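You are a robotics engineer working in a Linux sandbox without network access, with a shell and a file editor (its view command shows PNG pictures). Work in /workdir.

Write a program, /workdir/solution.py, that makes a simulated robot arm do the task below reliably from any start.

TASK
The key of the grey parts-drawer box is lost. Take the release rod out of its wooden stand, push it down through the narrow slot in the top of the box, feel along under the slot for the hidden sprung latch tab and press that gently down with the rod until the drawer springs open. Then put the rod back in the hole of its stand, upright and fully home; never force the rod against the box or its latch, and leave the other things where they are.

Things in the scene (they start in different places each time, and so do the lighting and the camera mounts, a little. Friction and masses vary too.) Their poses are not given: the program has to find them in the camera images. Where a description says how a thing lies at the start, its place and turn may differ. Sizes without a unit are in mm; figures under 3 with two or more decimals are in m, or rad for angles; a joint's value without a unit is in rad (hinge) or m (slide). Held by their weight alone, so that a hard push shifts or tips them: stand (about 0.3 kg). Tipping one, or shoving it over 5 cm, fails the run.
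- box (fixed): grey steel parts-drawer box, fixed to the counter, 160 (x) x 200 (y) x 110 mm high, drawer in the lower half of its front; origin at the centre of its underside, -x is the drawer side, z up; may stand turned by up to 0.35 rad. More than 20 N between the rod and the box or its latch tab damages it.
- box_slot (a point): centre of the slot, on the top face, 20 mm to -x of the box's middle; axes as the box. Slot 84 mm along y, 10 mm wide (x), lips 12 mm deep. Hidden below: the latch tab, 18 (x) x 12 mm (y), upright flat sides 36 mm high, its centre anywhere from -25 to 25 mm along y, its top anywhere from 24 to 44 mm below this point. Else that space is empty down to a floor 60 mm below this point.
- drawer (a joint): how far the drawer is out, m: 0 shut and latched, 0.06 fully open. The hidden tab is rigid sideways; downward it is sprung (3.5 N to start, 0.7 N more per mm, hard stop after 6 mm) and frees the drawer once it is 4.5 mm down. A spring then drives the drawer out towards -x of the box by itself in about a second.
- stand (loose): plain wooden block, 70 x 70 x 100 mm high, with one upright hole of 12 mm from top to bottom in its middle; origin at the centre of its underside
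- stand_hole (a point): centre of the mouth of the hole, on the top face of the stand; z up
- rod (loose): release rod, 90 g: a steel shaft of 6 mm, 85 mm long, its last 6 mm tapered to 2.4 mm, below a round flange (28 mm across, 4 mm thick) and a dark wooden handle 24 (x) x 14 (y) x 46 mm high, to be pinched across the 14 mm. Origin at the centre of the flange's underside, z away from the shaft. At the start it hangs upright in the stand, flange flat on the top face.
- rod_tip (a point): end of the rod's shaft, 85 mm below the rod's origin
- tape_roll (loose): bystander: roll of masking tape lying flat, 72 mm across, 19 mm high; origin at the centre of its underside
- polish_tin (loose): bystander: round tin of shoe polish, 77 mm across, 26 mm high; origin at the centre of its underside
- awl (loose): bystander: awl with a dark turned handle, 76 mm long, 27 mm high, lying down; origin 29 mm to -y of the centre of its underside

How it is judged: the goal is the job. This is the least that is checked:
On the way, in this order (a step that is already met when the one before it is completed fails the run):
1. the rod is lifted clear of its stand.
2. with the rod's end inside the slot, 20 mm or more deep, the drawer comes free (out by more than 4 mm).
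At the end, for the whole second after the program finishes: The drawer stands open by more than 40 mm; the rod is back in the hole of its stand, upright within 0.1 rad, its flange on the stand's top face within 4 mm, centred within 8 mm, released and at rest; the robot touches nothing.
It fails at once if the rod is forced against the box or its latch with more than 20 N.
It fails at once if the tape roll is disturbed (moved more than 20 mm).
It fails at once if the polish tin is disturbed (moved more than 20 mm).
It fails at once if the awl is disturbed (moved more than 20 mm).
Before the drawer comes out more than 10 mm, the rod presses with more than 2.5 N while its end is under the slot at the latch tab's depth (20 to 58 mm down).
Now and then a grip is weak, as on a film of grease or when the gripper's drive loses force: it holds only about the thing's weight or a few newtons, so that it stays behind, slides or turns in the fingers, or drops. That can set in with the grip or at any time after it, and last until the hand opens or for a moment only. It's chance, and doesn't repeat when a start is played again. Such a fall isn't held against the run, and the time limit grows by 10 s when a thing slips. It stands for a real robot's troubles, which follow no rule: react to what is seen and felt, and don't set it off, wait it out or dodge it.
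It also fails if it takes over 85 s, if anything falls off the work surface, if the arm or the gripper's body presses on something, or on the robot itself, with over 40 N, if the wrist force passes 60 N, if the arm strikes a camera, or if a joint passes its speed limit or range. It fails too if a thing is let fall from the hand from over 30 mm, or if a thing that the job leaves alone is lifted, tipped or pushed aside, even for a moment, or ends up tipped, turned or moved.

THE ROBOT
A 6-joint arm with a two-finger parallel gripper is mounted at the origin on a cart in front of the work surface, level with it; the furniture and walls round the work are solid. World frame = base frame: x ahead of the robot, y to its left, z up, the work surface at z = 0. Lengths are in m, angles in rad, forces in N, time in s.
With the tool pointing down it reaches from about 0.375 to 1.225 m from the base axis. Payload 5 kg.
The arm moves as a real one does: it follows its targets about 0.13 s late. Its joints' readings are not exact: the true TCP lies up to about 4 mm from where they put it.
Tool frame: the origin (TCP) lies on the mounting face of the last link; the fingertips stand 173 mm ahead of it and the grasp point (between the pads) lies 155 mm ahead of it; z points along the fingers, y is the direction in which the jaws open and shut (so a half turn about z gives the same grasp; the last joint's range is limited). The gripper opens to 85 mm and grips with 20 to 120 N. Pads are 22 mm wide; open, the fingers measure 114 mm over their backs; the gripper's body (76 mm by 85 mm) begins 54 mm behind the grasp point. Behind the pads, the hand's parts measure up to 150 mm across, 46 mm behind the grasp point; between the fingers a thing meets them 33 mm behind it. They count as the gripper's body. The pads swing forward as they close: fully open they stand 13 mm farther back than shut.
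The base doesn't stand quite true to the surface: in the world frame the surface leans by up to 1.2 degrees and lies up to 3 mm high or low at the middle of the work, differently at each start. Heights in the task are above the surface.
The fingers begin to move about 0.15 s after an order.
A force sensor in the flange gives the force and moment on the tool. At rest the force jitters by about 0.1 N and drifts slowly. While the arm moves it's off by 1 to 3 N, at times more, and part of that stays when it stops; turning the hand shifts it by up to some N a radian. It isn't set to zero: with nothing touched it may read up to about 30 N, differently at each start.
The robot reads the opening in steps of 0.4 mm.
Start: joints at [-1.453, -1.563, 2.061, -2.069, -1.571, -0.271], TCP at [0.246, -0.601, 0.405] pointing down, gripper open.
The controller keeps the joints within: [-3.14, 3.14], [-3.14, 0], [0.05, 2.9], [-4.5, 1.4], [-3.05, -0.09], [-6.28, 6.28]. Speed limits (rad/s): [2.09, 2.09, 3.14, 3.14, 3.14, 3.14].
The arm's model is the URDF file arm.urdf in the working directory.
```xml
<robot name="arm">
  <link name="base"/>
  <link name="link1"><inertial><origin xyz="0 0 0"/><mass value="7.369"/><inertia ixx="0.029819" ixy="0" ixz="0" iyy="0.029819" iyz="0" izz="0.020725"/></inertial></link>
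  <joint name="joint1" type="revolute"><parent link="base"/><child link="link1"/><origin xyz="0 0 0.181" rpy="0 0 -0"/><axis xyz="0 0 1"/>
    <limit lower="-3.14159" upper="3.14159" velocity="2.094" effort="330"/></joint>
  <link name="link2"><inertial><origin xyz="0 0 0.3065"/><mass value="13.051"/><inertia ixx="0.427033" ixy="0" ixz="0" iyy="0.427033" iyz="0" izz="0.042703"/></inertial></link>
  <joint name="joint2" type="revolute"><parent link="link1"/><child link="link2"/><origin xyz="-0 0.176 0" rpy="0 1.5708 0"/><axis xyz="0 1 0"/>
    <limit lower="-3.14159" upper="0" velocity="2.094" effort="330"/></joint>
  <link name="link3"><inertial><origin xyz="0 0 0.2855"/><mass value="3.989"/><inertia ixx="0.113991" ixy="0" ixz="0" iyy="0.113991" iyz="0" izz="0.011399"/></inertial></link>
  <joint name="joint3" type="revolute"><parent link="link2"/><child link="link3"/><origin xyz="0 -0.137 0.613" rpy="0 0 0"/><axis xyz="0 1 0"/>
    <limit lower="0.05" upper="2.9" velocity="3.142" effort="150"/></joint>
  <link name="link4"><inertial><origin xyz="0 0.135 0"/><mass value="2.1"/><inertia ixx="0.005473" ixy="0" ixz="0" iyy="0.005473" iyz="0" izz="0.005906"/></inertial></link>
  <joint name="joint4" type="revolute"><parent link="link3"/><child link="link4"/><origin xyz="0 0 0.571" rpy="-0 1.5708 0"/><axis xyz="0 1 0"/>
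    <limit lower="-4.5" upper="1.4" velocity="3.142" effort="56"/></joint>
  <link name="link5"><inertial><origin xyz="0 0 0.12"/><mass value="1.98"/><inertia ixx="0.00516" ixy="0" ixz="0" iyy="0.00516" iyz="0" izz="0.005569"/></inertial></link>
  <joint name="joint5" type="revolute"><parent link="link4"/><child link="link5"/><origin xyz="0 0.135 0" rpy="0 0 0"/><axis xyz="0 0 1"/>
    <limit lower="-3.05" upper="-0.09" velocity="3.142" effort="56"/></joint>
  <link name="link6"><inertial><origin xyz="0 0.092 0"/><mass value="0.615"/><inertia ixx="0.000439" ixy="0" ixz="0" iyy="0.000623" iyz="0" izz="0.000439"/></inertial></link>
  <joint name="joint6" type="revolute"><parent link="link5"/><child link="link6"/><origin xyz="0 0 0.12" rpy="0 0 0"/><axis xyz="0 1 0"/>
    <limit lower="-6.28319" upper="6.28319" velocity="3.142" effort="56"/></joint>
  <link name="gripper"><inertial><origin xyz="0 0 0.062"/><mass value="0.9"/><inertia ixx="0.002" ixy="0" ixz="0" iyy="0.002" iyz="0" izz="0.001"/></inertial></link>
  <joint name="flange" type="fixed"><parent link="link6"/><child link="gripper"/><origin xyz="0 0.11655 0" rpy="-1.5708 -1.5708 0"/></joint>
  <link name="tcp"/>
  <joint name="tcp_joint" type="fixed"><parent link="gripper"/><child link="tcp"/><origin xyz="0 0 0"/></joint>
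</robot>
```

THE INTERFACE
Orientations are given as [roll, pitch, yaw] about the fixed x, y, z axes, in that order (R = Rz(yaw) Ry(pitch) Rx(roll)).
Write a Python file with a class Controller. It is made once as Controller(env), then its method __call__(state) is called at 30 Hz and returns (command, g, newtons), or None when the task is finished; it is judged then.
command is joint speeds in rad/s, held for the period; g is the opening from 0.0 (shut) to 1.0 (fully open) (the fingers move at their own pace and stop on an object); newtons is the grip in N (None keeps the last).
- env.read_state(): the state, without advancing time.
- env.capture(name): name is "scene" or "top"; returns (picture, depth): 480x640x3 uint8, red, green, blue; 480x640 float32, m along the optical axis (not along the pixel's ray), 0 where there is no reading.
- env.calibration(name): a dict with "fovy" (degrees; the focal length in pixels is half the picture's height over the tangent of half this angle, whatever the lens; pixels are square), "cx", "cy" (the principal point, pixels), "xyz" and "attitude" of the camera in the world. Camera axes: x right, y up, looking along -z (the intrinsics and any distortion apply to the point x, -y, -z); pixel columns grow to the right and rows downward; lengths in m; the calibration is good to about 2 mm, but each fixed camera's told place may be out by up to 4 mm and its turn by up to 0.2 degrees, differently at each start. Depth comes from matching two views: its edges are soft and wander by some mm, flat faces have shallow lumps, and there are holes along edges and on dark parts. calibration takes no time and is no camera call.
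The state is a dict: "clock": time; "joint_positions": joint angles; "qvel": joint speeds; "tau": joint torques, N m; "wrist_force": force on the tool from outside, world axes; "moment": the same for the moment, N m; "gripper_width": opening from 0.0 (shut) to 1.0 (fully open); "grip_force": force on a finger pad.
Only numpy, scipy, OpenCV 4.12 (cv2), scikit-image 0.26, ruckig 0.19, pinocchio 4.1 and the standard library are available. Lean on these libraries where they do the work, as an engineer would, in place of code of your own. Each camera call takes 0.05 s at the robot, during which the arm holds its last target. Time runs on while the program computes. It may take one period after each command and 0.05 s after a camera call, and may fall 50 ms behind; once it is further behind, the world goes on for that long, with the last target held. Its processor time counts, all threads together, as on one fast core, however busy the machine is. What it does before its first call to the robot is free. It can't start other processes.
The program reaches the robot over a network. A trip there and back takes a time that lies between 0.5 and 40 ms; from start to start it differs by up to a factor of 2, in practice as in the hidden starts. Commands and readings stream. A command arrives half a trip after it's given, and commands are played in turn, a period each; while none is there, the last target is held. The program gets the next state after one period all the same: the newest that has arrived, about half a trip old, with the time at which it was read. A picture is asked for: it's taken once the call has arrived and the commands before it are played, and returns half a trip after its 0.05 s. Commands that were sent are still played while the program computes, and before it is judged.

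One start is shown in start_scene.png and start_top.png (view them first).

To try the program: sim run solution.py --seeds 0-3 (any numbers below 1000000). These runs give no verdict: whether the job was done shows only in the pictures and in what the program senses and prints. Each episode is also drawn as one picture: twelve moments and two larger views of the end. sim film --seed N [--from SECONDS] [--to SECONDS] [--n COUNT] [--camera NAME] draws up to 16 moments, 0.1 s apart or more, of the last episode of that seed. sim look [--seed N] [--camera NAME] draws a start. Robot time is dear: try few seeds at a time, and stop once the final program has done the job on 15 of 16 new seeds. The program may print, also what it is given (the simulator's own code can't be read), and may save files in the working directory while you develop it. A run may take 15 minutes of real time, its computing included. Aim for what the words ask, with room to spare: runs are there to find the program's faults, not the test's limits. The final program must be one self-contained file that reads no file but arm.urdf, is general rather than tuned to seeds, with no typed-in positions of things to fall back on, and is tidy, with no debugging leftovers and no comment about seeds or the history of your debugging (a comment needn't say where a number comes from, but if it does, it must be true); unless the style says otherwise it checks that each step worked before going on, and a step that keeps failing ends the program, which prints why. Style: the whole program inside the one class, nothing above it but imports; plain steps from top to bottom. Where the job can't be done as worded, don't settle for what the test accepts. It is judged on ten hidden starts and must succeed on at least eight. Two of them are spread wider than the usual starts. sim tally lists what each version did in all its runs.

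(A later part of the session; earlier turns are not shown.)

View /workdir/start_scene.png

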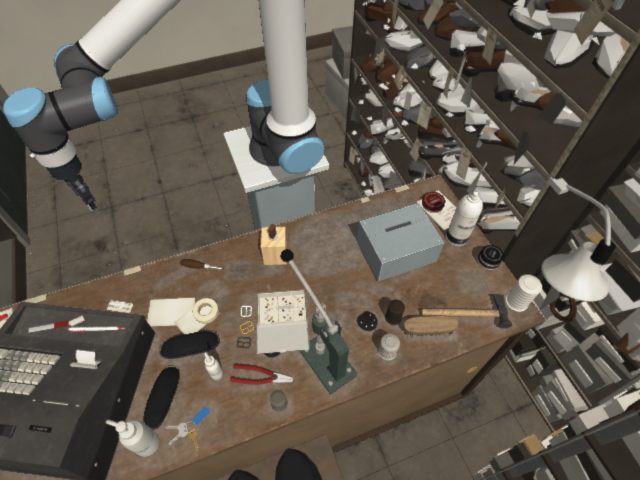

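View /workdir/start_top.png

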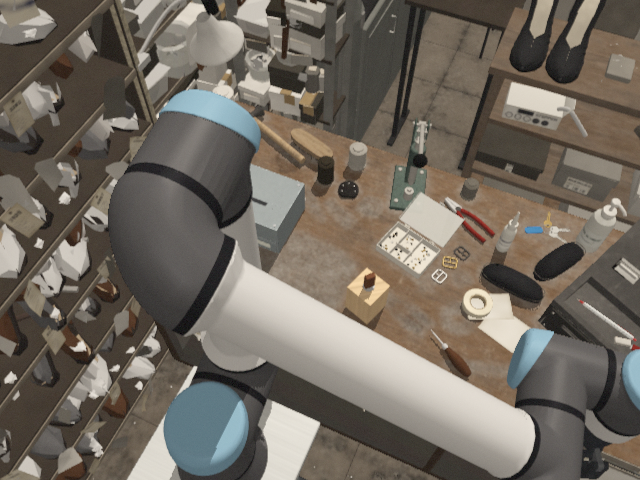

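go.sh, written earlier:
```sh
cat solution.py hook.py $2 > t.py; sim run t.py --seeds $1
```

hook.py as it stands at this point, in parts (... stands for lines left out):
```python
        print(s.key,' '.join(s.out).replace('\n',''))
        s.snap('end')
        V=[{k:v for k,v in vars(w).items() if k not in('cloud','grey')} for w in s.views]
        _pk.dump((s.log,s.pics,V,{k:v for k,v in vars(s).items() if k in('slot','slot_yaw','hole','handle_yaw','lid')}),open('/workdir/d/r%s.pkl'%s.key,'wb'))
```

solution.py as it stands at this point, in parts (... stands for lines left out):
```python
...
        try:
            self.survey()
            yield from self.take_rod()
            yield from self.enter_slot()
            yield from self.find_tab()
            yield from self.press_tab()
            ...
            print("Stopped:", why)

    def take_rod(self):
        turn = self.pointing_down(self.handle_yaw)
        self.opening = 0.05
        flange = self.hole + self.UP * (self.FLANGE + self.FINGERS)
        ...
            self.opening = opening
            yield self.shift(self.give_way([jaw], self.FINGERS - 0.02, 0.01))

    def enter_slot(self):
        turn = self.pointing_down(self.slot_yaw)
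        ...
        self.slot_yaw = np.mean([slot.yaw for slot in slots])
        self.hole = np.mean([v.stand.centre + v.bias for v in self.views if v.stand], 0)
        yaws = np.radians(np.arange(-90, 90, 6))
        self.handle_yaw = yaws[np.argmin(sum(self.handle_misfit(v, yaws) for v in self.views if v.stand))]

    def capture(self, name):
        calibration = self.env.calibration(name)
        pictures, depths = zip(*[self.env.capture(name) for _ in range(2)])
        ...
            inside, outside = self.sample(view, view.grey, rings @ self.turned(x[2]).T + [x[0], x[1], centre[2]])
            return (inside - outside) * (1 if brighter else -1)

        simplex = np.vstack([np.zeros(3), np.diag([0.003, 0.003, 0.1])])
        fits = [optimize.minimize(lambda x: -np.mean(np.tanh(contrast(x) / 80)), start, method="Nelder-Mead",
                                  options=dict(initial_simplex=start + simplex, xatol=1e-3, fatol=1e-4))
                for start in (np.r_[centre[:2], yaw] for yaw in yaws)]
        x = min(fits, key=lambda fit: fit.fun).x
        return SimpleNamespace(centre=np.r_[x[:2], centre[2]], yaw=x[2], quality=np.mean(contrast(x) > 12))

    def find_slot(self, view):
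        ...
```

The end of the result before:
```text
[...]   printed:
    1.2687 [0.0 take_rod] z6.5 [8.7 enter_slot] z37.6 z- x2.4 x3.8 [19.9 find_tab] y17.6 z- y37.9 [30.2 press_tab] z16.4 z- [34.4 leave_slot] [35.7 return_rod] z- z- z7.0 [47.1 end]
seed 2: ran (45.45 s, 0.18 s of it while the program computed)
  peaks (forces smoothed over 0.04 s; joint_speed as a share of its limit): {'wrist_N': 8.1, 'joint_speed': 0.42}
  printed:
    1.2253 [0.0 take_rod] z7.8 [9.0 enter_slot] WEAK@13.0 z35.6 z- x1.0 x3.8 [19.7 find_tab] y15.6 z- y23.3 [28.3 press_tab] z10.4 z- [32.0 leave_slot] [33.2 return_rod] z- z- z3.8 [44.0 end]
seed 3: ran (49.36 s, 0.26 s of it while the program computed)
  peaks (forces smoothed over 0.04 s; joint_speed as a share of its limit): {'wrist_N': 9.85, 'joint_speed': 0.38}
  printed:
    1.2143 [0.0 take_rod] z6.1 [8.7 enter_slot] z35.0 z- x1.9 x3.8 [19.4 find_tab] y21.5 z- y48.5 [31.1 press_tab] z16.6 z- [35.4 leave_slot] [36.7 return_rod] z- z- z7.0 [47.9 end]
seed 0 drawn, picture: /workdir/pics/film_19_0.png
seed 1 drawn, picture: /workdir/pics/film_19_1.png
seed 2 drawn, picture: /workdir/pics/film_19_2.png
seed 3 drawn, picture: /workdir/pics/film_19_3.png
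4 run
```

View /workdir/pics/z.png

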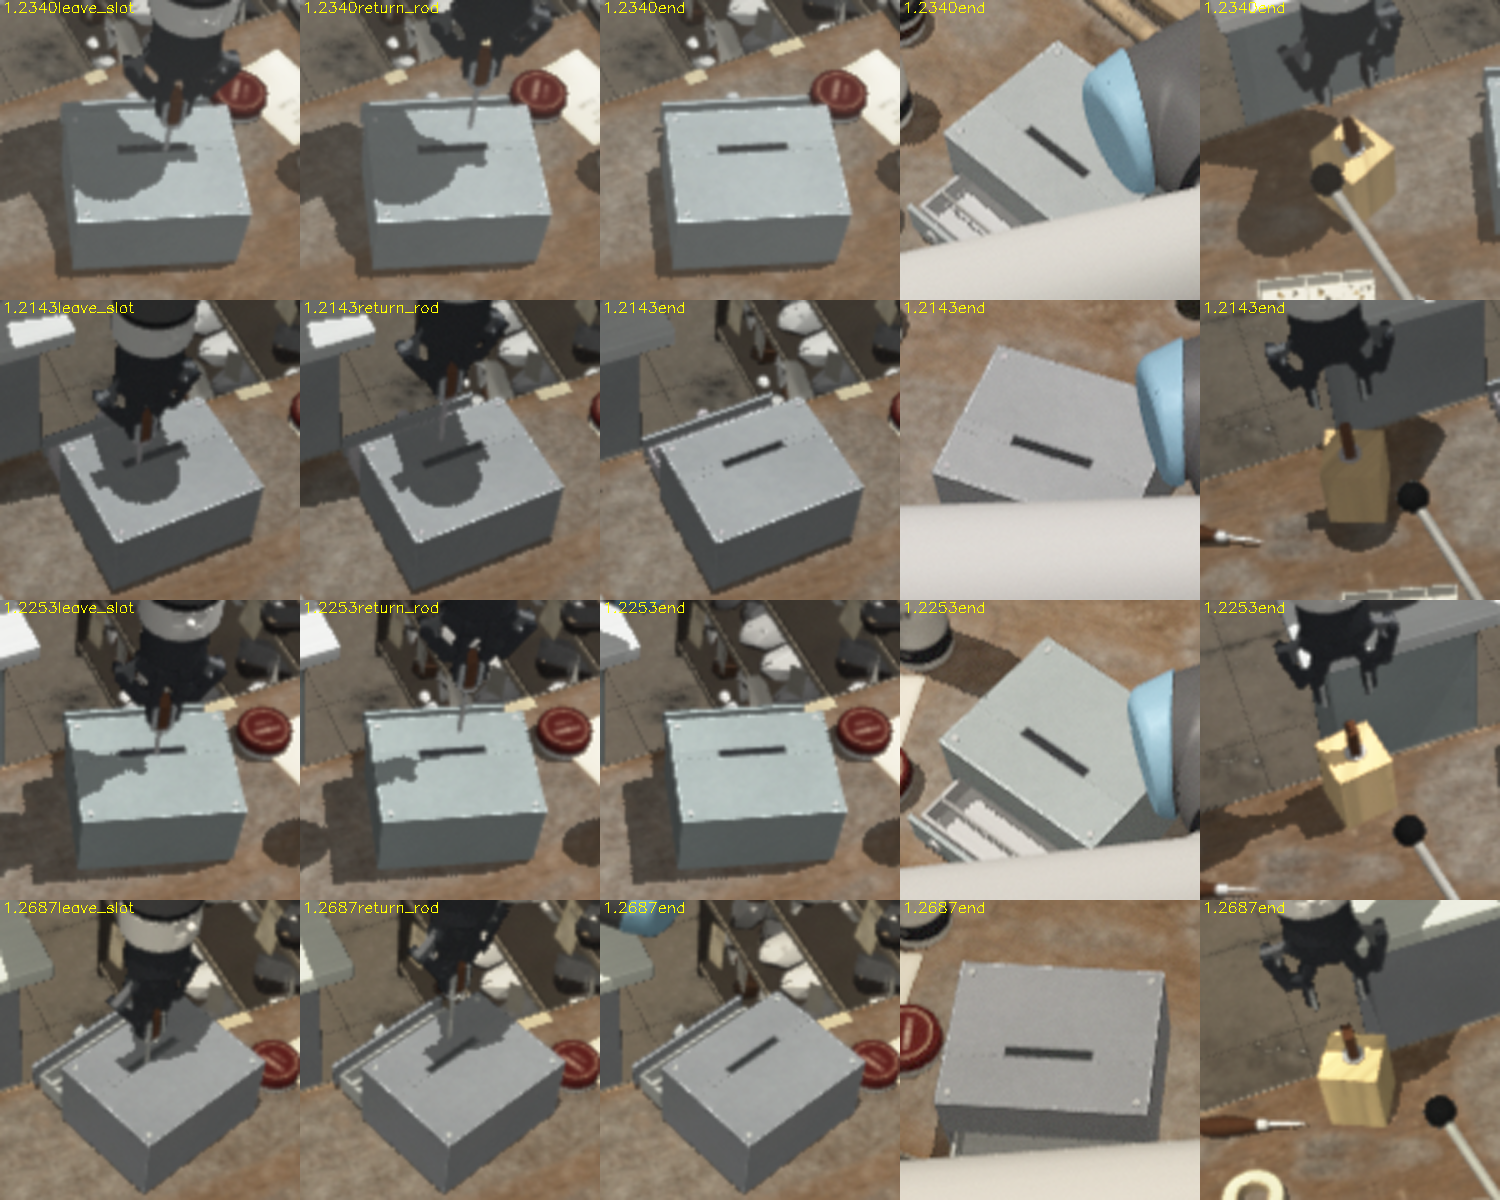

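```bash
cd /workdir; python - <<'E'
import pickle,numpy as np,cv2
from types import SimpleNamespace as N
from solution import Controller as C
np.set_printoptions(precision=2,suppress=True,linewidth=200)
log,pics,V,info=pickle.load(open('d/r1.2253.pkl','rb'))
L=[l for l in log if 12.8<l[1]['clock']<13.7];z=L[0]
for l in L: print('%.2f'%l[1]['clock'],l[1]['wrist_force']-z[1]['wrist_force'],l[1]['moment']-z[1]['moment'],(l[3]-z[3])*1e3,'%.1f %.1f'%(l[1]['grip_force'],l[1]['gripper_width']*85))
rows=[]
for k in ('1.2340','1.2143','1.2253','1.2687','1.2400'):
    log,pics,V,info=pickle.load(open('d/r%s.pkl'%k,'rb'));r=[]
    for j,d in ((0,V[0]['depth']),(0,pics[max(-2,-len(pics))][1][1]),(0,pics[-1][1][1]),(1,V[1]['depth']),(1,pics[-1][2][1])):
        v=N(**V[j]);P=(C.unproject(v,np.where(d>0,d,np.nan)*v.scale)+v.bias-info['slot']*[1,1,0])@C.turned(info['slot_yaw'])
        P=P[(abs(P[...,1])<.09)&(P[...,0]>-.17)&(P[...,0]<-.03)&(P[...,2]>-.02)&(P[...,2]<.12)]
        im=np.full((280,280,3),255,np.uint8);cv2.rectangle(im,(0,0),(279,279),0)
        cv2.rectangle(im,(100,130),(220,240),(0,200,0))
        im[((.12-P[:,2])*2000).astype(int),((P[:,0]+.17)*2000).astype(int)]=0;r.append(im)
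    rows.append(np.hstack(r))
cv2.imwrite('pics/z.png',np.vstack(rows))
E
```

View /workdir/pics/z.png

```text
12.82 [0. 0. 0.] [0. 0. 0.] [0. 0. 0.] 58.3 13.4
12.86 [ 0.13  0.43 -0.27] [ 0.08 -0.01  0.01] [-0.    0.   -0.41] 58.5 13.4
12.89 [-0.17  0.43 -0.23] [0.01 0.   0.  ] [-0.   -0.   -0.81] 58.5 13.4
12.93 [-0.15 -0.15 -0.2 ] [0.01 0.02 0.  ] [-0.   0.  -1.2] 43.0 13.4
12.96 [ 0.64 -0.26 -0.35] [0.   0.01 0.01] [-0.    0.   -1.59] 13.9 13.8
12.99 [ 0.27 -0.29 -0.  ] [-0.    0.01  0.  ] [-0. -0. -2.] 7.6 13.8
13.03 [ 0.09 -0.03  0.28] [0.01 0.01 0.01] [ 0.01 -0.   -2.39] 6.4 13.8
13.06 [ 0.44 -0.15 -0.52] [0.   0.01 0.01] [-0.01  0.   -2.81] 61.9 13.1
13.09 [ 0.21  0.08 -0.47] [0.   0.01 0.01] [ 0.   -0.01 -3.2 ] 61.9 13.1
13.12 [ 0.26  0.1  -0.21] [0. 0. 0.] [-0.   -0.01 -3.61] 61.9 13.1
13.16 [ 0.09 -0.15 -0.46] [0.01 0.   0.  ] [-0. -0. -4.] 61.9 13.1
13.19 [ 0.14 -0.52 -0.66] [ 0.  0. -0.] [-0.  -0.  -4.4] 61.9 13.1
13.22 [ 0.03 -0.1  -0.47] [ 0.   -0.01  0.  ] [ 0.  -0.  -4.8] 61.9 13.1
13.26 [ 0.05  0.43 -0.15] [0. 0. 0.] [-0.   -0.   -5.21] 61.9 13.1
13.29 [ 0.24  0.31 -0.15] [0.   0.   0.01] [ 0.  -0.  -5.6] 61.9 13.1
13.32 [ 0.21 -0.04 -0.41] [0.   0.01 0.01] [-0.   -0.   -6.01] 61.9 13.1
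13.36 [ 0.23 -0.15 -0.39] [0.   0.01 0.01] [ 0.  -0.  -6.4] 61.9 13.1
13.39 [ 0.35 -0.06 -0.41] [ 0.   -0.    0.01] [ 0.  -0.  -6.8] 61.9 13.1
13.43 [ 0.04 -0.42 -0.35] [ 0.01  0.01 -0.  ] [-0.  -0.  -7.2] 61.9 13.1
13.46 [ 0.02 -0.46 -0.23] [ 0.  0. -0.] [ 0.   -0.   -7.59] 61.9 13.1
13.49 [ 0.07 -0.11 -0.37] [0. 0. 0.] [ 0.01 -0.01 -8.  ] 61.9 13.1
13.53 [ 0.15 -0.06 -0.29] [ 0.  0. -0.] [-0.  -0.  -8.4] 61.9 13.1
13.56 [-0.   -0.11 -0.36] [0. 0. 0.] [ 0.  -0.  -8.8] 61.9 13.1
13.59 [-0.46 -0.54 -0.71] [0.   0.01 0.  ] [-0.   -0.   -9.21] 61.9 13.1
13.62 [ 0.26 -0.23 -0.31] [0.01 0.01 0.  ] [ 0.   -0.01 -9.6 ] 61.9 13.1
13.66 [ 0.51  0.14 -0.36] [0.   0.01 0.  ] [ -0.  -0. -10.] 61.9 13.1
13.69 [ 0.47 -0.09 -0.49] [0.01 0.   0.  ] [  0.    -0.01 -10.4 ] 61.9 13.1
```

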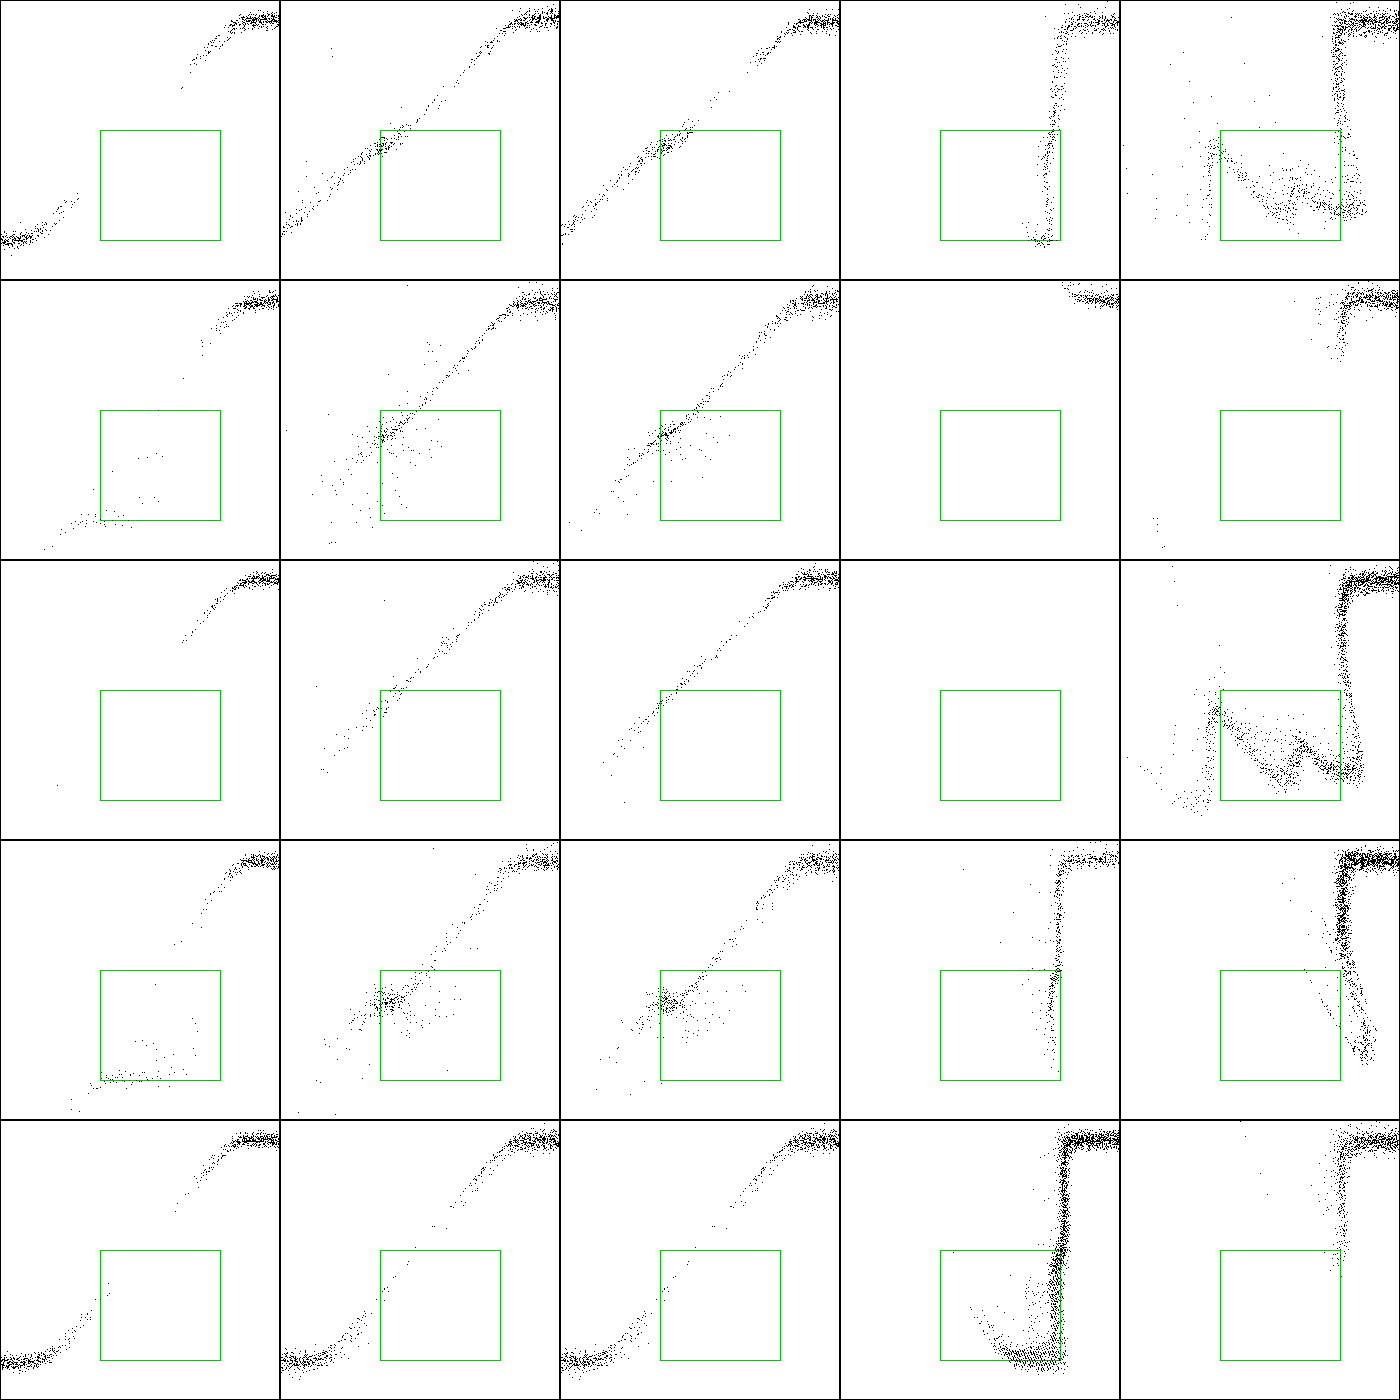

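```bash
cd /workdir; cp solution.py v1.py; python - <<'E'
s=open('v1.py').read()
seeing=s[s.index("    def capture(self, name):"):]
head='''from types import SimpleNamespace

import cv2
import numpy as np
import pinocchio as pin
import ruckig
from scipy import ndimage, optimize, spatial
from scipy.spatial.transform import Rotation


class Controller:
    """Opens the drawer box with the release rod and puts the rod back in its stand.

    The cameras place things to a few millimetres; the rest is done by touch. Positions are in
    the bench frame, whose plane z = 0 is the work surface. Each step that moves the arm is a
    generator that yields one joint-speed command per period.
    """

    class Failed(Exception):
        """A step did not work."""

    class Lost(Exception):
        """The rod is not where it should be, in the hand or in its stand."""

    DT = 1 / 30
    UP = np.array([0.0, 0.0, 1.0])
    GRIP = 60.0
    STROKE = 0.085                              # widest opening of the jaws
    FINGERTIPS = np.array([0.0, 0.0, 0.173])    # in the tool frame
    SENSOR = np.array([0.0, 0.0, -0.12])        # point about which the moments are read, tool frame
    TRAVEL = 0.43                               # TCP height at which a held rod clears the box
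    SHAFT = 0.085
    FLANGE = 0.004
    HANDLE = np.array([0.024, 0.014, 0.046])
    MIDDLE = SHAFT + FLANGE + HANDLE[2] / 2     # rod's end to the middle of its handle
    BOX_TOP = 0.110
    STAND_TOP = 0.100

    def __init__(self, env):
        self.env = env
        self.model = pin.buildModelFromUrdf("arm.urdf")
        self.data = self.model.createData()
        self.tcp = self.model.getFrameId("tcp")
        self.opening = self.STROKE
        self.holding = False
        self.drawer_open = False
        self.steps = self.job()

    def __call__(self, state):
        self.state = state
        try:
            if self.holding and self.width() < 0.009:
                self.holding = False
                speeds = self.steps.throw(self.Lost("the rod slipped out of the hand"))
            else:
                speeds = next(self.steps)
        except StopIteration:
            return None
        except self.Failed as why:
            print(f"Stopped: {why}.")
            return None
        return speeds, self.opening / self.STROKE, self.GRIP

    # ---------------------------------------------------------------- the job

    def job(self):
        self.survey()
        for attempt in range(4):
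            try:
                if attempt:
                    yield from self.recover_rod()
                if not self.drawer_open:
                    yield from self.take_rod()
                    yield from self.open_drawer()
                    yield from self.stow_rod(self.grasp_turn)
                if not self.rod_in_stand((yield from self.inspect())):
                    raise self.Lost("the rod is not seen in its stand")
            except self.Lost as why:
                print(f"Recovering: {why}.")
                continue
            if not self.drawer_open:
                raise self.Failed("the drawer did not open")
            print("Done: the drawer is open and the rod is in its stand.")
            return
        raise self.Failed("the rod keeps getting lost")

    def take_rod(self):
        """Pinches the handle just above the flange and draws the rod out of the stand."""
        for _ in range(3):
            self.grasp_turn = self.pointing_down(self.handle_yaw)
            on_flange = self.hole + self.UP * self.FLANGE + self.FINGERTIPS
            self.opening = 0.05
            yield from self.move(on_flange + self.UP * 0.075, self.grasp_turn)
            yield from self.move(on_flange + self.UP * 0.009, speed=0.12)
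            yield from self.close_gently(0.032, 0.017)
            yield from self.grip_at_flange(0.018)
            self.hole = self.goal.translation - self.tip + self.UP * self.SHAFT
            if self.grip_is_firm():
                yield from self.move(self.goal.translation + self.UP * (self.SHAFT + 0.05), speed=0.2)
                yield from self.wait(0.2)
                if self.grip_is_firm():
                    return
                yield from self.stow_rod(self.grasp_turn)
            else:
                yield from self.let_go()
            print("Gripping again: the grip is weak.")
        raise self.Failed("the grip on the rod stays weak")

    def grip_at_flange(self, distance):
        """With the jaws loosely round the upright handle, feels for the flange and grips there."""
        gap = 0.0007
        flange = yield from self.feel(-self.UP, distance, 0.004, 1.5)
        if flange is None:
            raise self.Lost("the fingertips did not find the flange")
        yield from self.move(flange + self.UP * gap)
        yield from self.grip()
        self.tip = self.FINGERTIPS + [0, 0, gap + self.FLANGE + self.SHAFT]

    def open_drawer(self):
        height = 0.04
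        for attempt in range(3):
            yield from self.enter_slot(height)
            try:
                if attempt == 0:
                    self.check_seating()
                yield from self.centre_in_slot()
                yield from self.find_tab()
                yield from self.press_tab()
            except self.Failed as why:
                print(f"Gripping again: {why}.")
                yield from self.regrip_in_slot()
            if not self.grip_is_firm():
                yield from self.regrip_in_slot()
            height = 0.04 if self.drawer_open else 0.012
            yield from self.move_to_height(self.BOX_TOP + self.tip[2] + height, speed=0.12)
            if self.drawer_open:
                return
        yield from self.move_to_height(self.TRAVEL)

    def enter_slot(self, height):
        """Touches the lid beside the slot for its height, then puts the rod's end 20 mm in."""
        self.entry = self.slot + self.along * 0.024 + self.tip
        beside = self.entry + self.across * 0.016
        yield from self.move(beside + self.UP * height, self.pointing_down(self.slot_yaw))
        lid = yield from self.feel(-self.UP, height + 0.01, 0.012, 2.0)
        if lid is None:
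            lid = yield from self.feel(-self.UP, 0.002, 0.012, 2.0)
        self.lid = self.entry[2] if lid is None else lid[2]
        if lid is not None:
            offsets = np.outer([0, -1, 1, -2, 2, -3, -4, 4, -5, 5], self.across) * 0.005
            yield from self.probe(np.r_[self.entry[:2], self.lid], offsets, [self.across])
        else:
            yield from self.feel(-self.UP, 0.008, 0.010, 2.5, [self.across])

    def check_seating(self):
        """A rod that found the lid or the slot far from where it should has moved in the fingers."""
        if abs((self.goal.translation - self.entry) @ self.across) > 0.012 or self.lid - self.entry[2] > 0.015:
            raise self.Failed("the rod has shifted in the fingers")

    def centre_in_slot(self):
        first = yield from self.touch("the slot's lip", self.across, 0.007, 0.006, 0.6)
        second = yield from self.touch("the slot's lip", -self.across, 0.007, 0.006, 0.6)
        yield from self.move((first + second) / 2)

    def find_tab(self):
        """Goes down at the slot's end, sweeps to the tab's side, and climbs over its middle."""
        free = [self.across]
        end = yield from self.touch("the slot's end", self.along, 0.028, 0.012, 0.8, free)
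        yield from self.move(end - self.along * 0.0025)
        if (yield from self.feel(-self.UP, 0.033, 0.02, 3.0, free)) is not None:
            raise self.Failed("the rod is blocked on its way down")
        side = yield from self.touch("the tab's side", -self.along, 0.06, 0.013, 0.8, free)
        yield from self.move(side + self.along * 0.001)
        yield from self.move_to_height(self.lid - 0.017, speed=0.08)
        if (yield from self.feel(-self.along, 0.010, 0.02, 1.0, free)) is not None:
            raise self.Failed("the rod is blocked on its way over the tab")

    def press_tab(self):
        """Presses the tab nearly to its stop and looks whether the drawer has come out."""
        top = yield from self.touch("the tab's top", -self.UP, 0.031, 0.012, 2.0)
        yield from self.feel(-self.UP, 0.0069, 0.004, 13.0, tare=False)
        travel = top[2] - self.goal.translation[2]
        yield from self.wait(0.3)
        sprung = travel > 0.0053 and self.load()[2] > 3.0
        yield from self.move_to_height(self.lid - 0.021, speed=0.03)
        yield from self.wait(0.5)
        self.drawer_open = self.drawer_seen() or (sprung and self.drawer_hidden())
        if not self.drawer_open:
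            raise self.Failed("the drawer did not come out")

    def regrip_in_slot(self):
        """Stands the rod on its end inside the box, where the lips keep it up, and grips it afresh."""
        depth = self.lid - self.goal.translation[2]
        rest = yield from self.feel(-self.UP, 0.066 + self.lid - self.entry[2] - depth, 0.012, 2.0, [self.across])
        if rest is None:
            raise self.Failed("the rod found nothing to stand on in the box")
        self.holding = False
        self.opening = 0.025
        yield from self.wait(0.3)
        yield from self.close_gently(0.022, 0.017)
        yield from self.grip_at_flange(0.045)

    def probe(self, mouth, offsets, free):
        """Tries the offsets from an opening's mouth until the rod's end is 20 mm in; gives its level."""
        level, touched = mouth[2], []
        for offset in offsets:
            yield from self.move_to_height(level + 0.0025)
            yield from self.move(np.r_[(mouth + offset)[:2], level + 0.0025])
            for _ in range(3):
                start = self.goal.translation.copy()
                stop = yield from self.feel(-self.UP, start[2] - level + 0.02, 0.010, 2.5, free)
                if stop is None:
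                    return level
                # Being pushed aside means that the tapered end is on the rim and finding its way in.
                if np.linalg.norm((stop - start)[:2]) < 0.0004:
                    break
            touched.append(stop[2])
            level = max(touched)
        raise self.Failed("the rod's end did not find the opening")

    def stow_rod(self, turn):
        """Lowers the upright rod into the stand until its flange lands, and lets go."""
        mouth = self.hole - turn @ self.tip
        yield from self.move(np.r_[mouth[:2], max(mouth[2] + 0.05, self.goal.translation[2])], turn)
        yield from self.move_to_height(mouth[2] + 0.05)
        early = yield from self.feel(-self.UP, 0.04, 0.025, 3.0)
        if early is None:
            early = yield from self.feel(-self.UP, 0.0075, 0.012, 2.5, tare=False)
        if early is not None:
            mouth[2] = early[2]
        # The jaws centre the rod, so its end is most likely off at right angles to them.
        jaw = turn[:, 1]
        free = [np.cross(jaw, self.UP), jaw]
        grid = [(i + j % 2 / 2, j) for j in range(-1, 2) for i in range(-4, 5 - j % 2)]
        grid.sort(key=lambda step: np.hypot(step[0], 1.7 * step[1]))
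        level = yield from self.probe(mouth, np.array(grid) * [0.007, 0.006] @ free, free)
        landing = yield from self.feel(-self.UP, self.SHAFT - 0.026, 0.025, 4.0, free, tare=False)
        if landing is None:
            landing = yield from self.feel(-self.UP, 0.02, 0.006, 2.0, free)
        if landing is None or level - landing[2] < self.SHAFT / 2:
            raise self.Failed("the flange did not land on the stand")
        self.handle_yaw = np.arctan2(jaw[1], jaw[0]) + (np.pi / 2 if self.width() < 0.019 else 0)
        yield from self.let_go()

    def inspect(self):
        """Takes the arm out of the cameras' way and returns their views."""
        if np.linalg.norm(self.goal.translation - self.parked.translation) > 0.001:
            yield from self.move_to_height(max(self.goal.translation[2], self.parked.translation[2]))
            yield from self.move(self.parked.translation, self.parked.rotation, speed=0.45)
        yield from self.wait(0.3)
        return [self.look_again(view) for view in self.views]

    # ---------------------------------------------------------------- picking up a fallen rod

    def recover_rod(self):
        """Finds the rod and, if it is not in its stand, puts it there."""
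        self.holding, self.opening = False, 0.044
        yield from self.wait(0.4)
        views = yield from self.inspect()
        self.follow_stand(views)
        if self.rod_in_stand(views):
            self.find_handle_yaw(views)
            return
        middle, axis, in_slot = self.find_fallen_rod(views)
        self.map_obstacles(views, middle, axis)
        if in_slot:
            yield from self.pinch(middle, axis, self.pointing_down(self.slot_yaw + np.pi / 2), lying=False)
            free = [self.across, np.cross(self.across, axis)]
            if (yield from self.feel(axis, self.SHAFT, 0.04, 5.0, free)) is not None:
                raise self.Failed("the rod is stuck in the slot")
        else:
            yield from self.pinch(middle, axis, self.choose_pinch(middle, axis), lying=True)
        side = self.choose_side()
        if -self.axis[2] < np.cos(np.radians(60)):
            yield from self.pinch_flatter(side)
        yield from self.move_to_height(self.TRAVEL)
        yield from self.stow_rod(self.upright_turn(side))

    def leaning(self, heading, tilt):
        """Tool turn with level jaws and the hand tilted from the upright towards a heading."""
        lean = Rotation.from_rotvec(tilt * self.turned(heading)[:, 1]).as_matrix()
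        return lean @ self.pointing_down(heading)

    def choose_pinch(self, middle, axis):
        """A turn in which the hand has room at the lying rod, leaning over its handle if it can."""
        heading = np.arctan2(axis[1], axis[0])
        turns = [self.leaning(heading, tilt) for tilt in np.radians([47, 0, 20, -20, 35, -35])]
        rooms = [min(self.room(middle + self.UP * lift, turn, middle[2]) for lift in (0, 0.08, 0.16, 0.24))
                 for turn in turns]
        if max(rooms) < -0.003:
            raise self.Failed("there is no room for the hand at the fallen rod")
        return turns[np.argmax(np.minimum(rooms, 0.015))]

    def choose_side(self):
        """The heading, across the arm's reach, in which a tilted hand has most room at lid and stand."""
        self.spot = self.slot + self.across * 0.04 + self.UP * 0.0105
        stops = [self.spot, self.spot + self.UP * 0.15, self.hole + self.UP * 0.03, self.hole + self.UP * 0.16]
        reach = np.arctan2(*(self.spot + self.hole)[1::-1])
        sides = reach + np.radians([-100, -85, -115, -70, 100, 85, 115, 70])
        rooms = [min(self.room(stop, self.leaning(side, np.radians(50)), self.spot[2]) for stop in stops)
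                 for side in sides]
        return sides[np.argmax(np.minimum(rooms, 0.04))]

    def pinch(self, middle, axis, turn, lying):
        """Pinches the fallen rod's handle and notes how the rod sits in the hand."""
        place = middle - turn @ (self.FINGERTIPS - [0, 0, 0.008])
        self.opening = 0.044
        if np.linalg.norm((place - self.goal.translation)[:2]) > 0.15 or not lying:
            yield from self.move(np.r_[place[:2], self.TRAVEL - 0.03], turn)
        yield from self.move(place + self.UP * 0.04, turn)
        corner = 0.011 * abs(turn[2, 0])
        if lying:
            yield from self.feel(-self.UP, 0.032 - corner, 0.03, 4.0)
            if (yield from self.feel(-self.UP, 0.025, 0.005, 2.0)) is None:
                raise self.Lost("the fingertips found nothing under the fallen rod")
            ground = self.goal.act(self.FINGERTIPS - [0, 0, 0.0035])[2] - corner - 0.0005
            yield from self.move(self.goal.translation + self.UP * (0.001 - 0.0032 * turn[2, 2]))
        else:
            yield from self.feel(-self.UP, 0.04, 0.025, 3.0)
            yield from self.close_gently(0.04, 0.024)
        yield from self.grip()
        if lying:
            # The rod rests on the rim of its flange and on the end of its handle.
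            end = (self.HANDLE[1] if self.width() > 0.019 else self.HANDLE[0]) / 2
            axis = np.r_[axis[:2] / np.linalg.norm(axis[:2]), (end - 0.014) / self.HANDLE[2]]
            middle = np.r_[middle[:2], ground + (end + 0.014) / 2]
        self.axis = axis @ turn / np.linalg.norm(axis)
        self.tip = self.goal.actInv(middle) * [1, 0, 1] - self.axis * self.MIDDLE

    def pinch_flatter(self, side):
        """Lays the rod on the lid and pinches it again more nearly along its length."""
        axis = self.goal.rotation @ self.axis
        turn = self.turned(side - np.arctan2(axis[1], axis[0])) @ self.goal.rotation
        middle = self.tip + self.axis * self.MIDDLE
        place = self.spot - turn @ middle
        yield from self.move_to_height(place[2] + 0.06)
        yield from self.move(place + self.UP * 0.06, turn)
        yield from self.move(place + self.UP * 0.012)
        if (yield from self.feel(-self.UP, 0.025, 0.006, 2.0)) is None:
            raise self.Failed("the rod did not land on the lid")
        middle, axis = self.goal.act(middle), turn @ self.axis
        self.holding, self.opening = False, 0.044
        yield from self.wait(0.4)
        yield from self.move(self.goal.translation + self.UP * 0.04)
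        yield from self.pinch(middle, axis, self.leaning(side, np.radians(50)), lying=True)

    def upright_turn(self, side):
        """Tool turn that holds the pinched rod upright with the hand towards a heading."""
        tilt = np.arctan2(self.axis[0], -self.axis[2])
        turn = Rotation.from_euler("y", np.pi + tilt).as_matrix()
        return self.turned(side + (np.pi if turn[0, 2] > 0 else 0)) @ turn

    # ---------------------------------------------------------------- the hand

    def width(self):
        return self.state["gripper_width"] * self.STROKE

    def grip_is_firm(self):
        return self.state["grip_force"] > self.GRIP / 2

    def close_gently(self, wide, narrow):
        """Narrows the jaws round the handle, giving way to the finger that touches first."""
        self.opening = wide
        yield from self.tare()
        for self.opening in np.r_[np.arange(wide, narrow, -0.0007), np.full(8, narrow)]:
            yield self.shift(self.give_way([self.goal.rotation[:, 1]], 0.01))

    def grip(self):
        self.opening = 0.0
        yield from self.wait(0.35 + 5 * self.width())
        if not 0.011 < self.width() < 0.026:
            raise self.Lost("the jaws did not close on the handle")
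        self.holding = True

    def let_go(self):
        self.holding, self.opening = False, 0.044
        yield from self.wait(0.5)
        yield from self.move(self.goal.translation - self.goal.rotation[:, 2] * 0.075)

    # ---------------------------------------------------------------- moving and feeling

    @staticmethod
    def turned(yaw):
        return Rotation.from_euler("z", yaw).as_matrix()

    def pointing_down(self, yaw):
        """Upright tool turn with x along yaw or against it: the nearer, but unwinding the last joint."""
        jaw = self.goal.rotation[:, 1]
        now = np.arctan2(jaw[0], -jaw[1]) + np.clip(0.3 * self.joints[5], -1.2, 1.2)
        return self.turned(yaw + np.pi * round((now - yaw) / np.pi)) * [1, -1, -1]

    def pose(self, joints):
        pin.framesForwardKinematics(self.model, self.data, joints)
        return self.bench.actInv(self.data.oMf[self.tcp])

    def command(self, goal):
        """Joint speeds that bring the arm's target to the goal in one period."""
        joints = self.joints.copy()
        for _ in range(3):
            error = pin.log6(self.pose(joints).actInv(goal)).vector
            joints += np.linalg.solve(pin.computeFrameJacobian(self.model, self.data, joints, self.tcp), error)
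        speeds = (joints - self.joints) / self.DT
        if (any(joints < self.model.lowerPositionLimit + 0.02) or any(joints > self.model.upperPositionLimit - 0.02)
                or any(abs(speeds) > self.model.velocityLimit)):
            raise self.Failed("the move is beyond the arm's limits")
        self.joints, self.goal = joints, goal
        return speeds

    def shift(self, velocity):
        return self.command(pin.SE3(self.goal.rotation, self.goal.translation + velocity * self.DT))

    def wait(self, seconds):
        for _ in range(round(seconds / self.DT)):
            yield np.zeros(6)

    def move(self, place, turn=None, speed=0.35):
        """Moves the TCP in a straight line."""
        start = self.goal
        way = place - start.translation
        twist = np.zeros(3) if turn is None else pin.log3(start.rotation.T @ turn)
        if np.linalg.norm(twist) > 2.4 and abs(self.joints[5] + twist[2]) > 4.0:
            twist *= 1 - 2 * np.pi / np.linalg.norm(twist)
        length = max(np.linalg.norm(way), 0.25 * np.linalg.norm(twist))
        if length < 1e-4:
            return
        limits, profile = ruckig.InputParameter(1), ruckig.Trajectory(1)
        limits.target_position = [length]
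        limits.max_velocity, limits.max_acceleration, limits.max_jerk = [speed], [0.8], [6.0]
        ruckig.Ruckig(1).calculate(limits, profile)
        for time in np.arange(0, profile.duration, self.DT) + self.DT:
            done = profile.at_time(min(time, profile.duration))[0][0] / length
            yield self.command(pin.SE3(start.rotation @ pin.exp3(done * twist), start.translation + done * way))

    def move_to_height(self, height, speed=0.3):
        yield from self.move(np.r_[self.goal.translation[:2], height], speed=speed)

    def wrench(self):
        return np.array([self.state["wrist_force"], self.state["moment"]]) @ self.bench.rotation

    def tare(self):
        yield from self.wait(0.2)
        readings = []
        for _ in range(4):
            yield np.zeros(6)
            readings.append(self.wrench())
        self.zero = np.mean(readings, 0)

    def lever(self):
        return self.goal.rotation @ ((self.tip if self.holding else self.FINGERTIPS) - self.SENSOR)

    def load(self):
        """Force on the rod's end or the fingertips; across the lever the moment is the finer gauge."""
        force, moment = self.wrench() - self.zero
        lever = self.lever()
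        return (lever * (force @ lever) + np.cross(moment, lever)) / (lever @ lever)

    def give_way(self, free, gain):
        """Velocity that yields to forces along the free directions, ignoring the sensor's noise."""
        velocity = np.zeros(3)
        for direction in free:
            push = self.load() @ direction
            noise = 0.2 + 2.5 * abs(self.lever() @ direction)
            velocity += direction * np.clip(gain * (push - np.clip(push, -noise, noise)), -0.008, 0.008)
        return velocity

    def feel(self, direction, distance, speed, force, free=(), tare=True):
        """Advances until something resists, then eases off. Gives the TCP's place of contact, or None."""
        if tare:
            yield from self.tare()
        count = max(1, int(np.ceil(distance / speed / self.DT)))
        for step in range(count + 5):
            advance = direction * distance / count / self.DT * (step < count)
            yield self.shift(advance + self.give_way(free, 0.0015))
            if -self.load() @ direction > force:
                ahead = (self.goal.translation - self.pose(self.state["joint_positions"]).translation) @ direction
                yield self.shift(-direction * (ahead + 0.0005) / self.DT)
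                return self.goal.translation + direction * 0.0005
        return None

    def touch(self, name, direction, distance, speed, force, free=()):
        """Feels with a firmly held rod for something that has to be there."""
        if not self.grip_is_firm():
            raise self.Failed("the grip is weak")
        place = yield from self.feel(direction, distance, speed, force, free)
        if place is None:
            raise self.Failed(f"the rod did not meet {name}")
        return place

    # ---------------------------------------------------------------- seeing

    def survey(self):
        """Finds the work surface, the slot, the stand and the handle's turn."""
        self.views = [self.capture(name) for name in ("scene", "top")]
        self.level()
        self.joints = np.array(self.state["joint_positions"])
        self.parked = self.goal = self.pose(self.joints)
        slots = [self.find_slot(view) for view in self.views]
        stands = [self.find_stand(view) for view in self.views]
        if not any(slots) or not any(stands):
            raise self.Failed("the cameras do not show both the box's slot and the stand")
        # Each camera is off in its own way; what both of them see tells how to meet in the middle.
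        apart = next((pair[1].centre - pair[0].centre for pair in (slots, stands) if all(pair)), np.zeros(3))
        for view, stand, share in zip(self.views, stands, (0.5, -0.5)):
            view.stand = stand
            for point in [view.eye, view.cloud] + [found.centre for found in (stand, slots[share < 0]) if found]:
                point += share * apart
        self.slot = np.mean([slot.centre for slot in slots if slot], 0)
        self.slot_yaw = np.mean([slot.yaw for slot in slots if slot])
        self.across, self.along = self.turned(self.slot_yaw).T[:2]
        self.hole = np.mean([stand.centre for stand in stands if stand], 0)
        self.hole_seen = self.hole.copy()
        self.find_handle_yaw(self.views)

    def look_again(self, first):
        """A fresh view from the camera of one of the first views."""
        view = self.capture(first.name)
        view.eye, view.axes, view.stand = first.eye, first.axes, first.stand
        view.cloud = self.unproject(view, view.depth * first.scale)
        view.grey = view.picture.mean(2)
        return view

    def drawer_seen(self):
        """Whether the scene camera sees the top of the drawer's front, well out of the box."""
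        x, y, z = np.moveaxis((self.look_again(self.views[0]).cloud - self.slot) @ self.turned(self.slot_yaw), -1, 0)
        return np.sum((abs(x + 0.116) < 0.012) & (abs(y) < 0.09) & (abs(z + 0.06) < 0.011)) >= 22

    def drawer_hidden(self):
        """Whether the box would hide the open drawer's front from the scene camera."""
        sight = self.views[0].eye - (self.slot - self.across * 0.06)
        return self.BOX_TOP - 0.06 * sight[2] / (sight @ self.across) > 0.04

    def rod_in_stand(self, views):
        """Whether a camera sees the handle's top over the stand's hole."""
        top = self.hole_seen + self.UP * 0.042
        return any(np.sum(np.linalg.norm(view.cloud - top, axis=2) < 0.014) >= 10 for view in views)

    def follow_stand(self, views):
        """Moves the hole's place along with the stand, which a falling rod may have knocked."""
        shifts = []
        for view, first in zip(views, self.views):
            if view.stand:
                stand = self.fit_rectangle(view, view.stand.centre, [view.stand.yaw], (0.07, 0.07), True)
                if stand.quality > 0.6:
                    shifts.append(stand.centre - view.stand.centre)
                    view.stand = first.stand = stand
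        if shifts:
            self.hole, self.hole_seen = np.array([self.hole, self.hole_seen]) + np.mean(shifts, 0)

    def find_handle_yaw(self, views):
        yaws = np.radians(np.arange(-90, 90, 6))
        self.handle_yaw = yaws[np.argmin(sum(self.handle_misfit(view, yaws) for view in views if view.stand))]

    def find_fallen_rod(self, views):
        """The handle's middle, the rod's direction from end to handle, and whether it leans in the slot."""
        blobs = []
        for view, first in zip(views, self.views):
            new, old = view.picture, first.picture + 1
            shade = np.clip((new * old).sum(2) / (old * old).sum(2), 0.5, 1)
            novel = np.clip(np.linalg.norm(new - shade[..., None] * old, axis=2) / 12 - 0.5, 0, 1)
            changed = np.clip(np.linalg.norm(new - old, axis=2) / 25 - 0.3, 0, 1)
            redness = new[..., 0] / (new[..., 1] + 3)
            wood = novel * np.clip((redness - 1.25) / 0.2, 0, 1)
            steel = (0.7 * novel + 0.3 * changed) * np.clip((1.25 - redness) / 0.1, 0, 1)
            view.wood, view.steel = (cv2.GaussianBlur(mask, (0, 0), 0.8) for mask in (wood, steel))
            labels, count = ndimage.label((view.wood > 0.5) & (first.depth - view.depth > 0.004))
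            sizes = np.bincount(labels.ravel())[1:]
            if count and sizes.max() >= 20:
                blobs.append(view.cloud[labels == sizes.argmax() + 1])
        if not blobs:
            raise self.Failed("the cameras do not show the fallen rod")
        seen = np.median(max(blobs, key=len), 0)
        handle = np.stack(np.meshgrid(*[np.linspace(-0.45, 0.45, n) for n in (4, 3, 7)]), -1).reshape(-1, 3) * self.HANDLE
        shaft = np.outer(np.linspace(-0.025, -0.1, 20), self.UP)
        offset = seen - self.slot
        in_slot = abs(offset @ self.across) < 0.015 and abs(offset @ self.along) < 0.11 and offset[2] > 0.022

        if in_slot:
            def placed(x):
                turn = self.turned(self.slot_yaw) @ Rotation.from_euler("x", x[2]).as_matrix()
                return self.slot + self.along * x[0] + self.UP * x[1], turn
            starts = [[offset @ self.along, offset[2] - 0.007, lean] for lean in (-0.6, -0.2, 0.2, 0.6)]
        else:
            before = np.vstack([first.cloud.reshape(-1, 3) for first in self.views])
            under = before[(np.linalg.norm((before - seen)[:, :2], axis=1) < 0.02) & (before[:, 2] < seen[2]), 2]
            height = max(np.median(under) if len(under) else 0, seen[2] - 0.022) + 0.0105

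            def placed(x):
                return np.r_[x[:2], height], Rotation.from_euler("zyz", [np.pi / 2, np.pi / 2 + 0.15, x[2]]).as_matrix()
            starts = [[*seen[:2], heading] for heading in np.arange(12) * np.pi / 6]

        def misfit(x):
            middle, turn = placed(x)
            return -sum(self.sample(view, view.wood, middle + handle @ turn.T).mean()
                        + 0.7 * self.sample(view, view.steel, middle + shaft @ turn.T).mean() for view in views)

        middle, turn = placed(self.best_fit(misfit, starts))
        return middle, turn[:, 2], in_slot

    def map_obstacles(self, views, middle, axis):
        """Keeps what the cameras see round the work, without the rod and the depth's smeared edges."""
        clouds = []
        for view in views:
            depth = np.nan_to_num(view.depth)
            clouds.append(view.cloud[(ndimage.morphological_gradient(depth, 3) < 0.02) & (depth > 0)])
        points = np.vstack(clouds)
        points = points[(points[:, 0] > 0.33) & (points[:, 2] > 0.01) & (points[:, 2] < 0.6)]
        nearest = middle + np.outer(np.clip((points - middle) @ axis, -self.MIDDLE, 0.02), axis)
        self.obstacles = points[np.linalg.norm(points - nearest, axis=1) > 0.02]

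    def room(self, grasp, turn, above):
        """Least gap between the hand, taken as balls, and the obstacles that rise above a height."""
        balls = np.array([(side * y, z, radius) for side in (-1, 1) for y, z, radius in (
            (0.028, 0.16, 0.012), (0.033, 0.138, 0.014), (0.044, 0.115, 0.02), (0.044, 0.085, 0.02),
            (0, 0.07, 0.043), (0, 0.02, 0.048), (0, -0.05, 0.055), (0, -0.117, 0.075))])
        centres = grasp + np.c_[np.zeros(len(balls)), balls[:, 0], balls[:, 1] - 0.165] @ turn.T
        near = self.obstacles[(self.obstacles[:, 2] > above) & (np.abs(self.obstacles - grasp).max(1) < 0.35)]
        gaps = spatial.distance.cdist(centres, near).min(1, initial=1.0) - balls[:, 2]
        return min(gaps.min(), np.hypot(*centres[-1, :2]) - 0.35)

    @staticmethod
    def best_fit(misfit, starts):
        """The two lengths and one angle of least misfit, searched from several starts."""
        simplex = np.vstack([np.zeros(3), np.diag([0.003, 0.003, 0.1])])
        fits = [optimize.minimize(misfit, start, method="Nelder-Mead",
                                  options=dict(initial_simplex=start + simplex, xatol=1e-3, fatol=1e-4))
                for start in np.array(starts)]
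        return min(fits, key=lambda fit: fit.fun).x

'''
a=seeing.index("        simplex = np.vstack");b=seeing.index("        return SimpleNamespace(centre=np.r_")
seeing=seeing[:a]+"        x = self.best_fit(lambda x: -np.mean(np.tanh(contrast(x) / 80)), [[*centre[:2], yaw] for yaw in yaws])\n"+seeing[b:]
open('solution.py','w').write(head+seeing)
E
cat > hook.py <<'E'

import pickle as _pk, os as _os
_Base=Controller
class Controller(_Base):
    FAULT=None   # (step name, seconds into it, duration, opening)
    def __init__(s,env):
        super().__init__(env);s.log=[];s.last='';s.pics=[];s.out=[];s.t0=None
        s.key='%.4f'%env.calibration('scene')['xyz'][0]
    def names(s):
        g=s.steps;n=[]
        while g is not None and hasattr(g,'gi_code'): n.append(g.gi_code.co_name);g=g.gi_yieldfrom
        return n
    def snap(s,tag): s.pics.append((tag,s.env.capture('scene'),s.env.capture('top')))
    def feel(s,d,*a,**k):
        p0=s.goal.translation.copy()
        r=yield from super().feel(d,*a,**k)
        s.out.append('%s%s'%('xyz'[np.abs(d).argmax()],'-' if r is None else '%.1f'%((r-p0)@d*1000)))
        return r
    def drawer_seen(s):
        r=super().drawer_seen();s.out.append('seen=%d hid=%d'%(r,s.drawer_hidden()));return r
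    def find_fallen_rod(s,views):
        _pk.dump((views,s.views,{k:v for k,v in vars(s).items() if k in('slot','slot_yaw','hole','hole_seen','across','along','goal','joints','bench')}),open('/workdir/d/f%s_%d.pkl'%(s.key,s.state['clock']),'wb'))
        r=super().find_fallen_rod(views);s.out.append('FOUND %s %s %s'%(np.round(r[0]*1000),np.round(r[1],2),r[2]));return r
    def choose_pinch(s,*a):
        r=super().choose_pinch(*a);s.out.append('tilt%.0f'%np.degrees(np.arccos(-r[2,2])));return r
    def __call__(s,st):
        try: r=super().__call__(st)
        except Exception:
            s.dump();raise
        n=s.names();big=[x for x in n if x in('take_rod','enter_slot','centre_in_slot','find_tab','press_tab','regrip_in_slot','stow_rod','inspect','pinch','pinch_flatter','open_drawer')]
        step=big[-1] if big else 'x'
        if s.holding and st['grip_force']<40 and s.log and s.log[-1][1]['grip_force']>=40: s.out.append('WEAK@%.1f'%st['clock'])
        if step!=s.last: s.out.append('[%.1f %s]'%(st['clock'],step[:8]));s.last=step
        if hasattr(s,'goal'): s.log.append((step[:7],st,s.goal.translation.copy(),s.pose(st['joint_positions']).translation.copy()))
        F=s.FAULT and s.FAULT.get(s.key)
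        if F and r is not None:
            if s.t0 is None and step==F[0]: s.t0=st['clock']
            if s.t0 is not None and 0<st['clock']-s.t0-F[1]<F[2]: r=(r[0],F[3]/.085,r[2])
        if r is None: s.dump()
        elif st['clock']>84 and not hasattr(s,'late'): s.late=1;s.dump()
        return r
    def dump(s):
        print(s.key,' '.join(s.out))
        s.snap('end')
        V=[{k:v for k,v in vars(w).items() if k not in('cloud','grey')} for w in s.views]
        _pk.dump((s.log,s.pics,V,{k:v for k,v in vars(s).items() if k in('slot','slot_yaw','hole','handle_yaw','lid')}),open('/workdir/d/r%s.pkl'%s.key,'wb'))
E
cat > f1.py <<'E'
Controller.FAULT={'1.2340':('enter_slot',0.55,.25,.022)}
E
sh go.sh 0 f1.py
```

```text
seed 0: stopped at 95.01 s: out of time (95.01 s, 1.02 s of it while the program computed)
  peaks (forces smoothed over 0.04 s; joint_speed as a share of its limit): {'wrist_N': 55.14, 'joint_speed': 0.67}
  printed:
    Recovering: the rod slipped out of the hand.
    Recovering: the rod slipped out of the hand.
    1.2340 [0.0 take_rod] z8.6 [9.5 enter_sl] WEAK@10.2 [10.6 x] [11.0 inspect] FOUND [429. -50.   9.] [ 0.91  0.39 -0.15] False tilt20 [13.8 pinch] z- z13.4 [23.4 pinch_fl] z9.1 [30.4 pinch] z- z20.9 [39.7 x] [40.9 stow_rod] z- z- z- z53.7 [53.6 take_rod] z9.0 WEAK@60.3 [60.9 x] [61.3 inspect] [64.2 take_rod] z9.0 [73.6 enter_sl] z39.6 z- [82.4 centre_i] x2.9
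seed 0 drawn, picture: /workdir/pics/film_20_0.png
1 run
```

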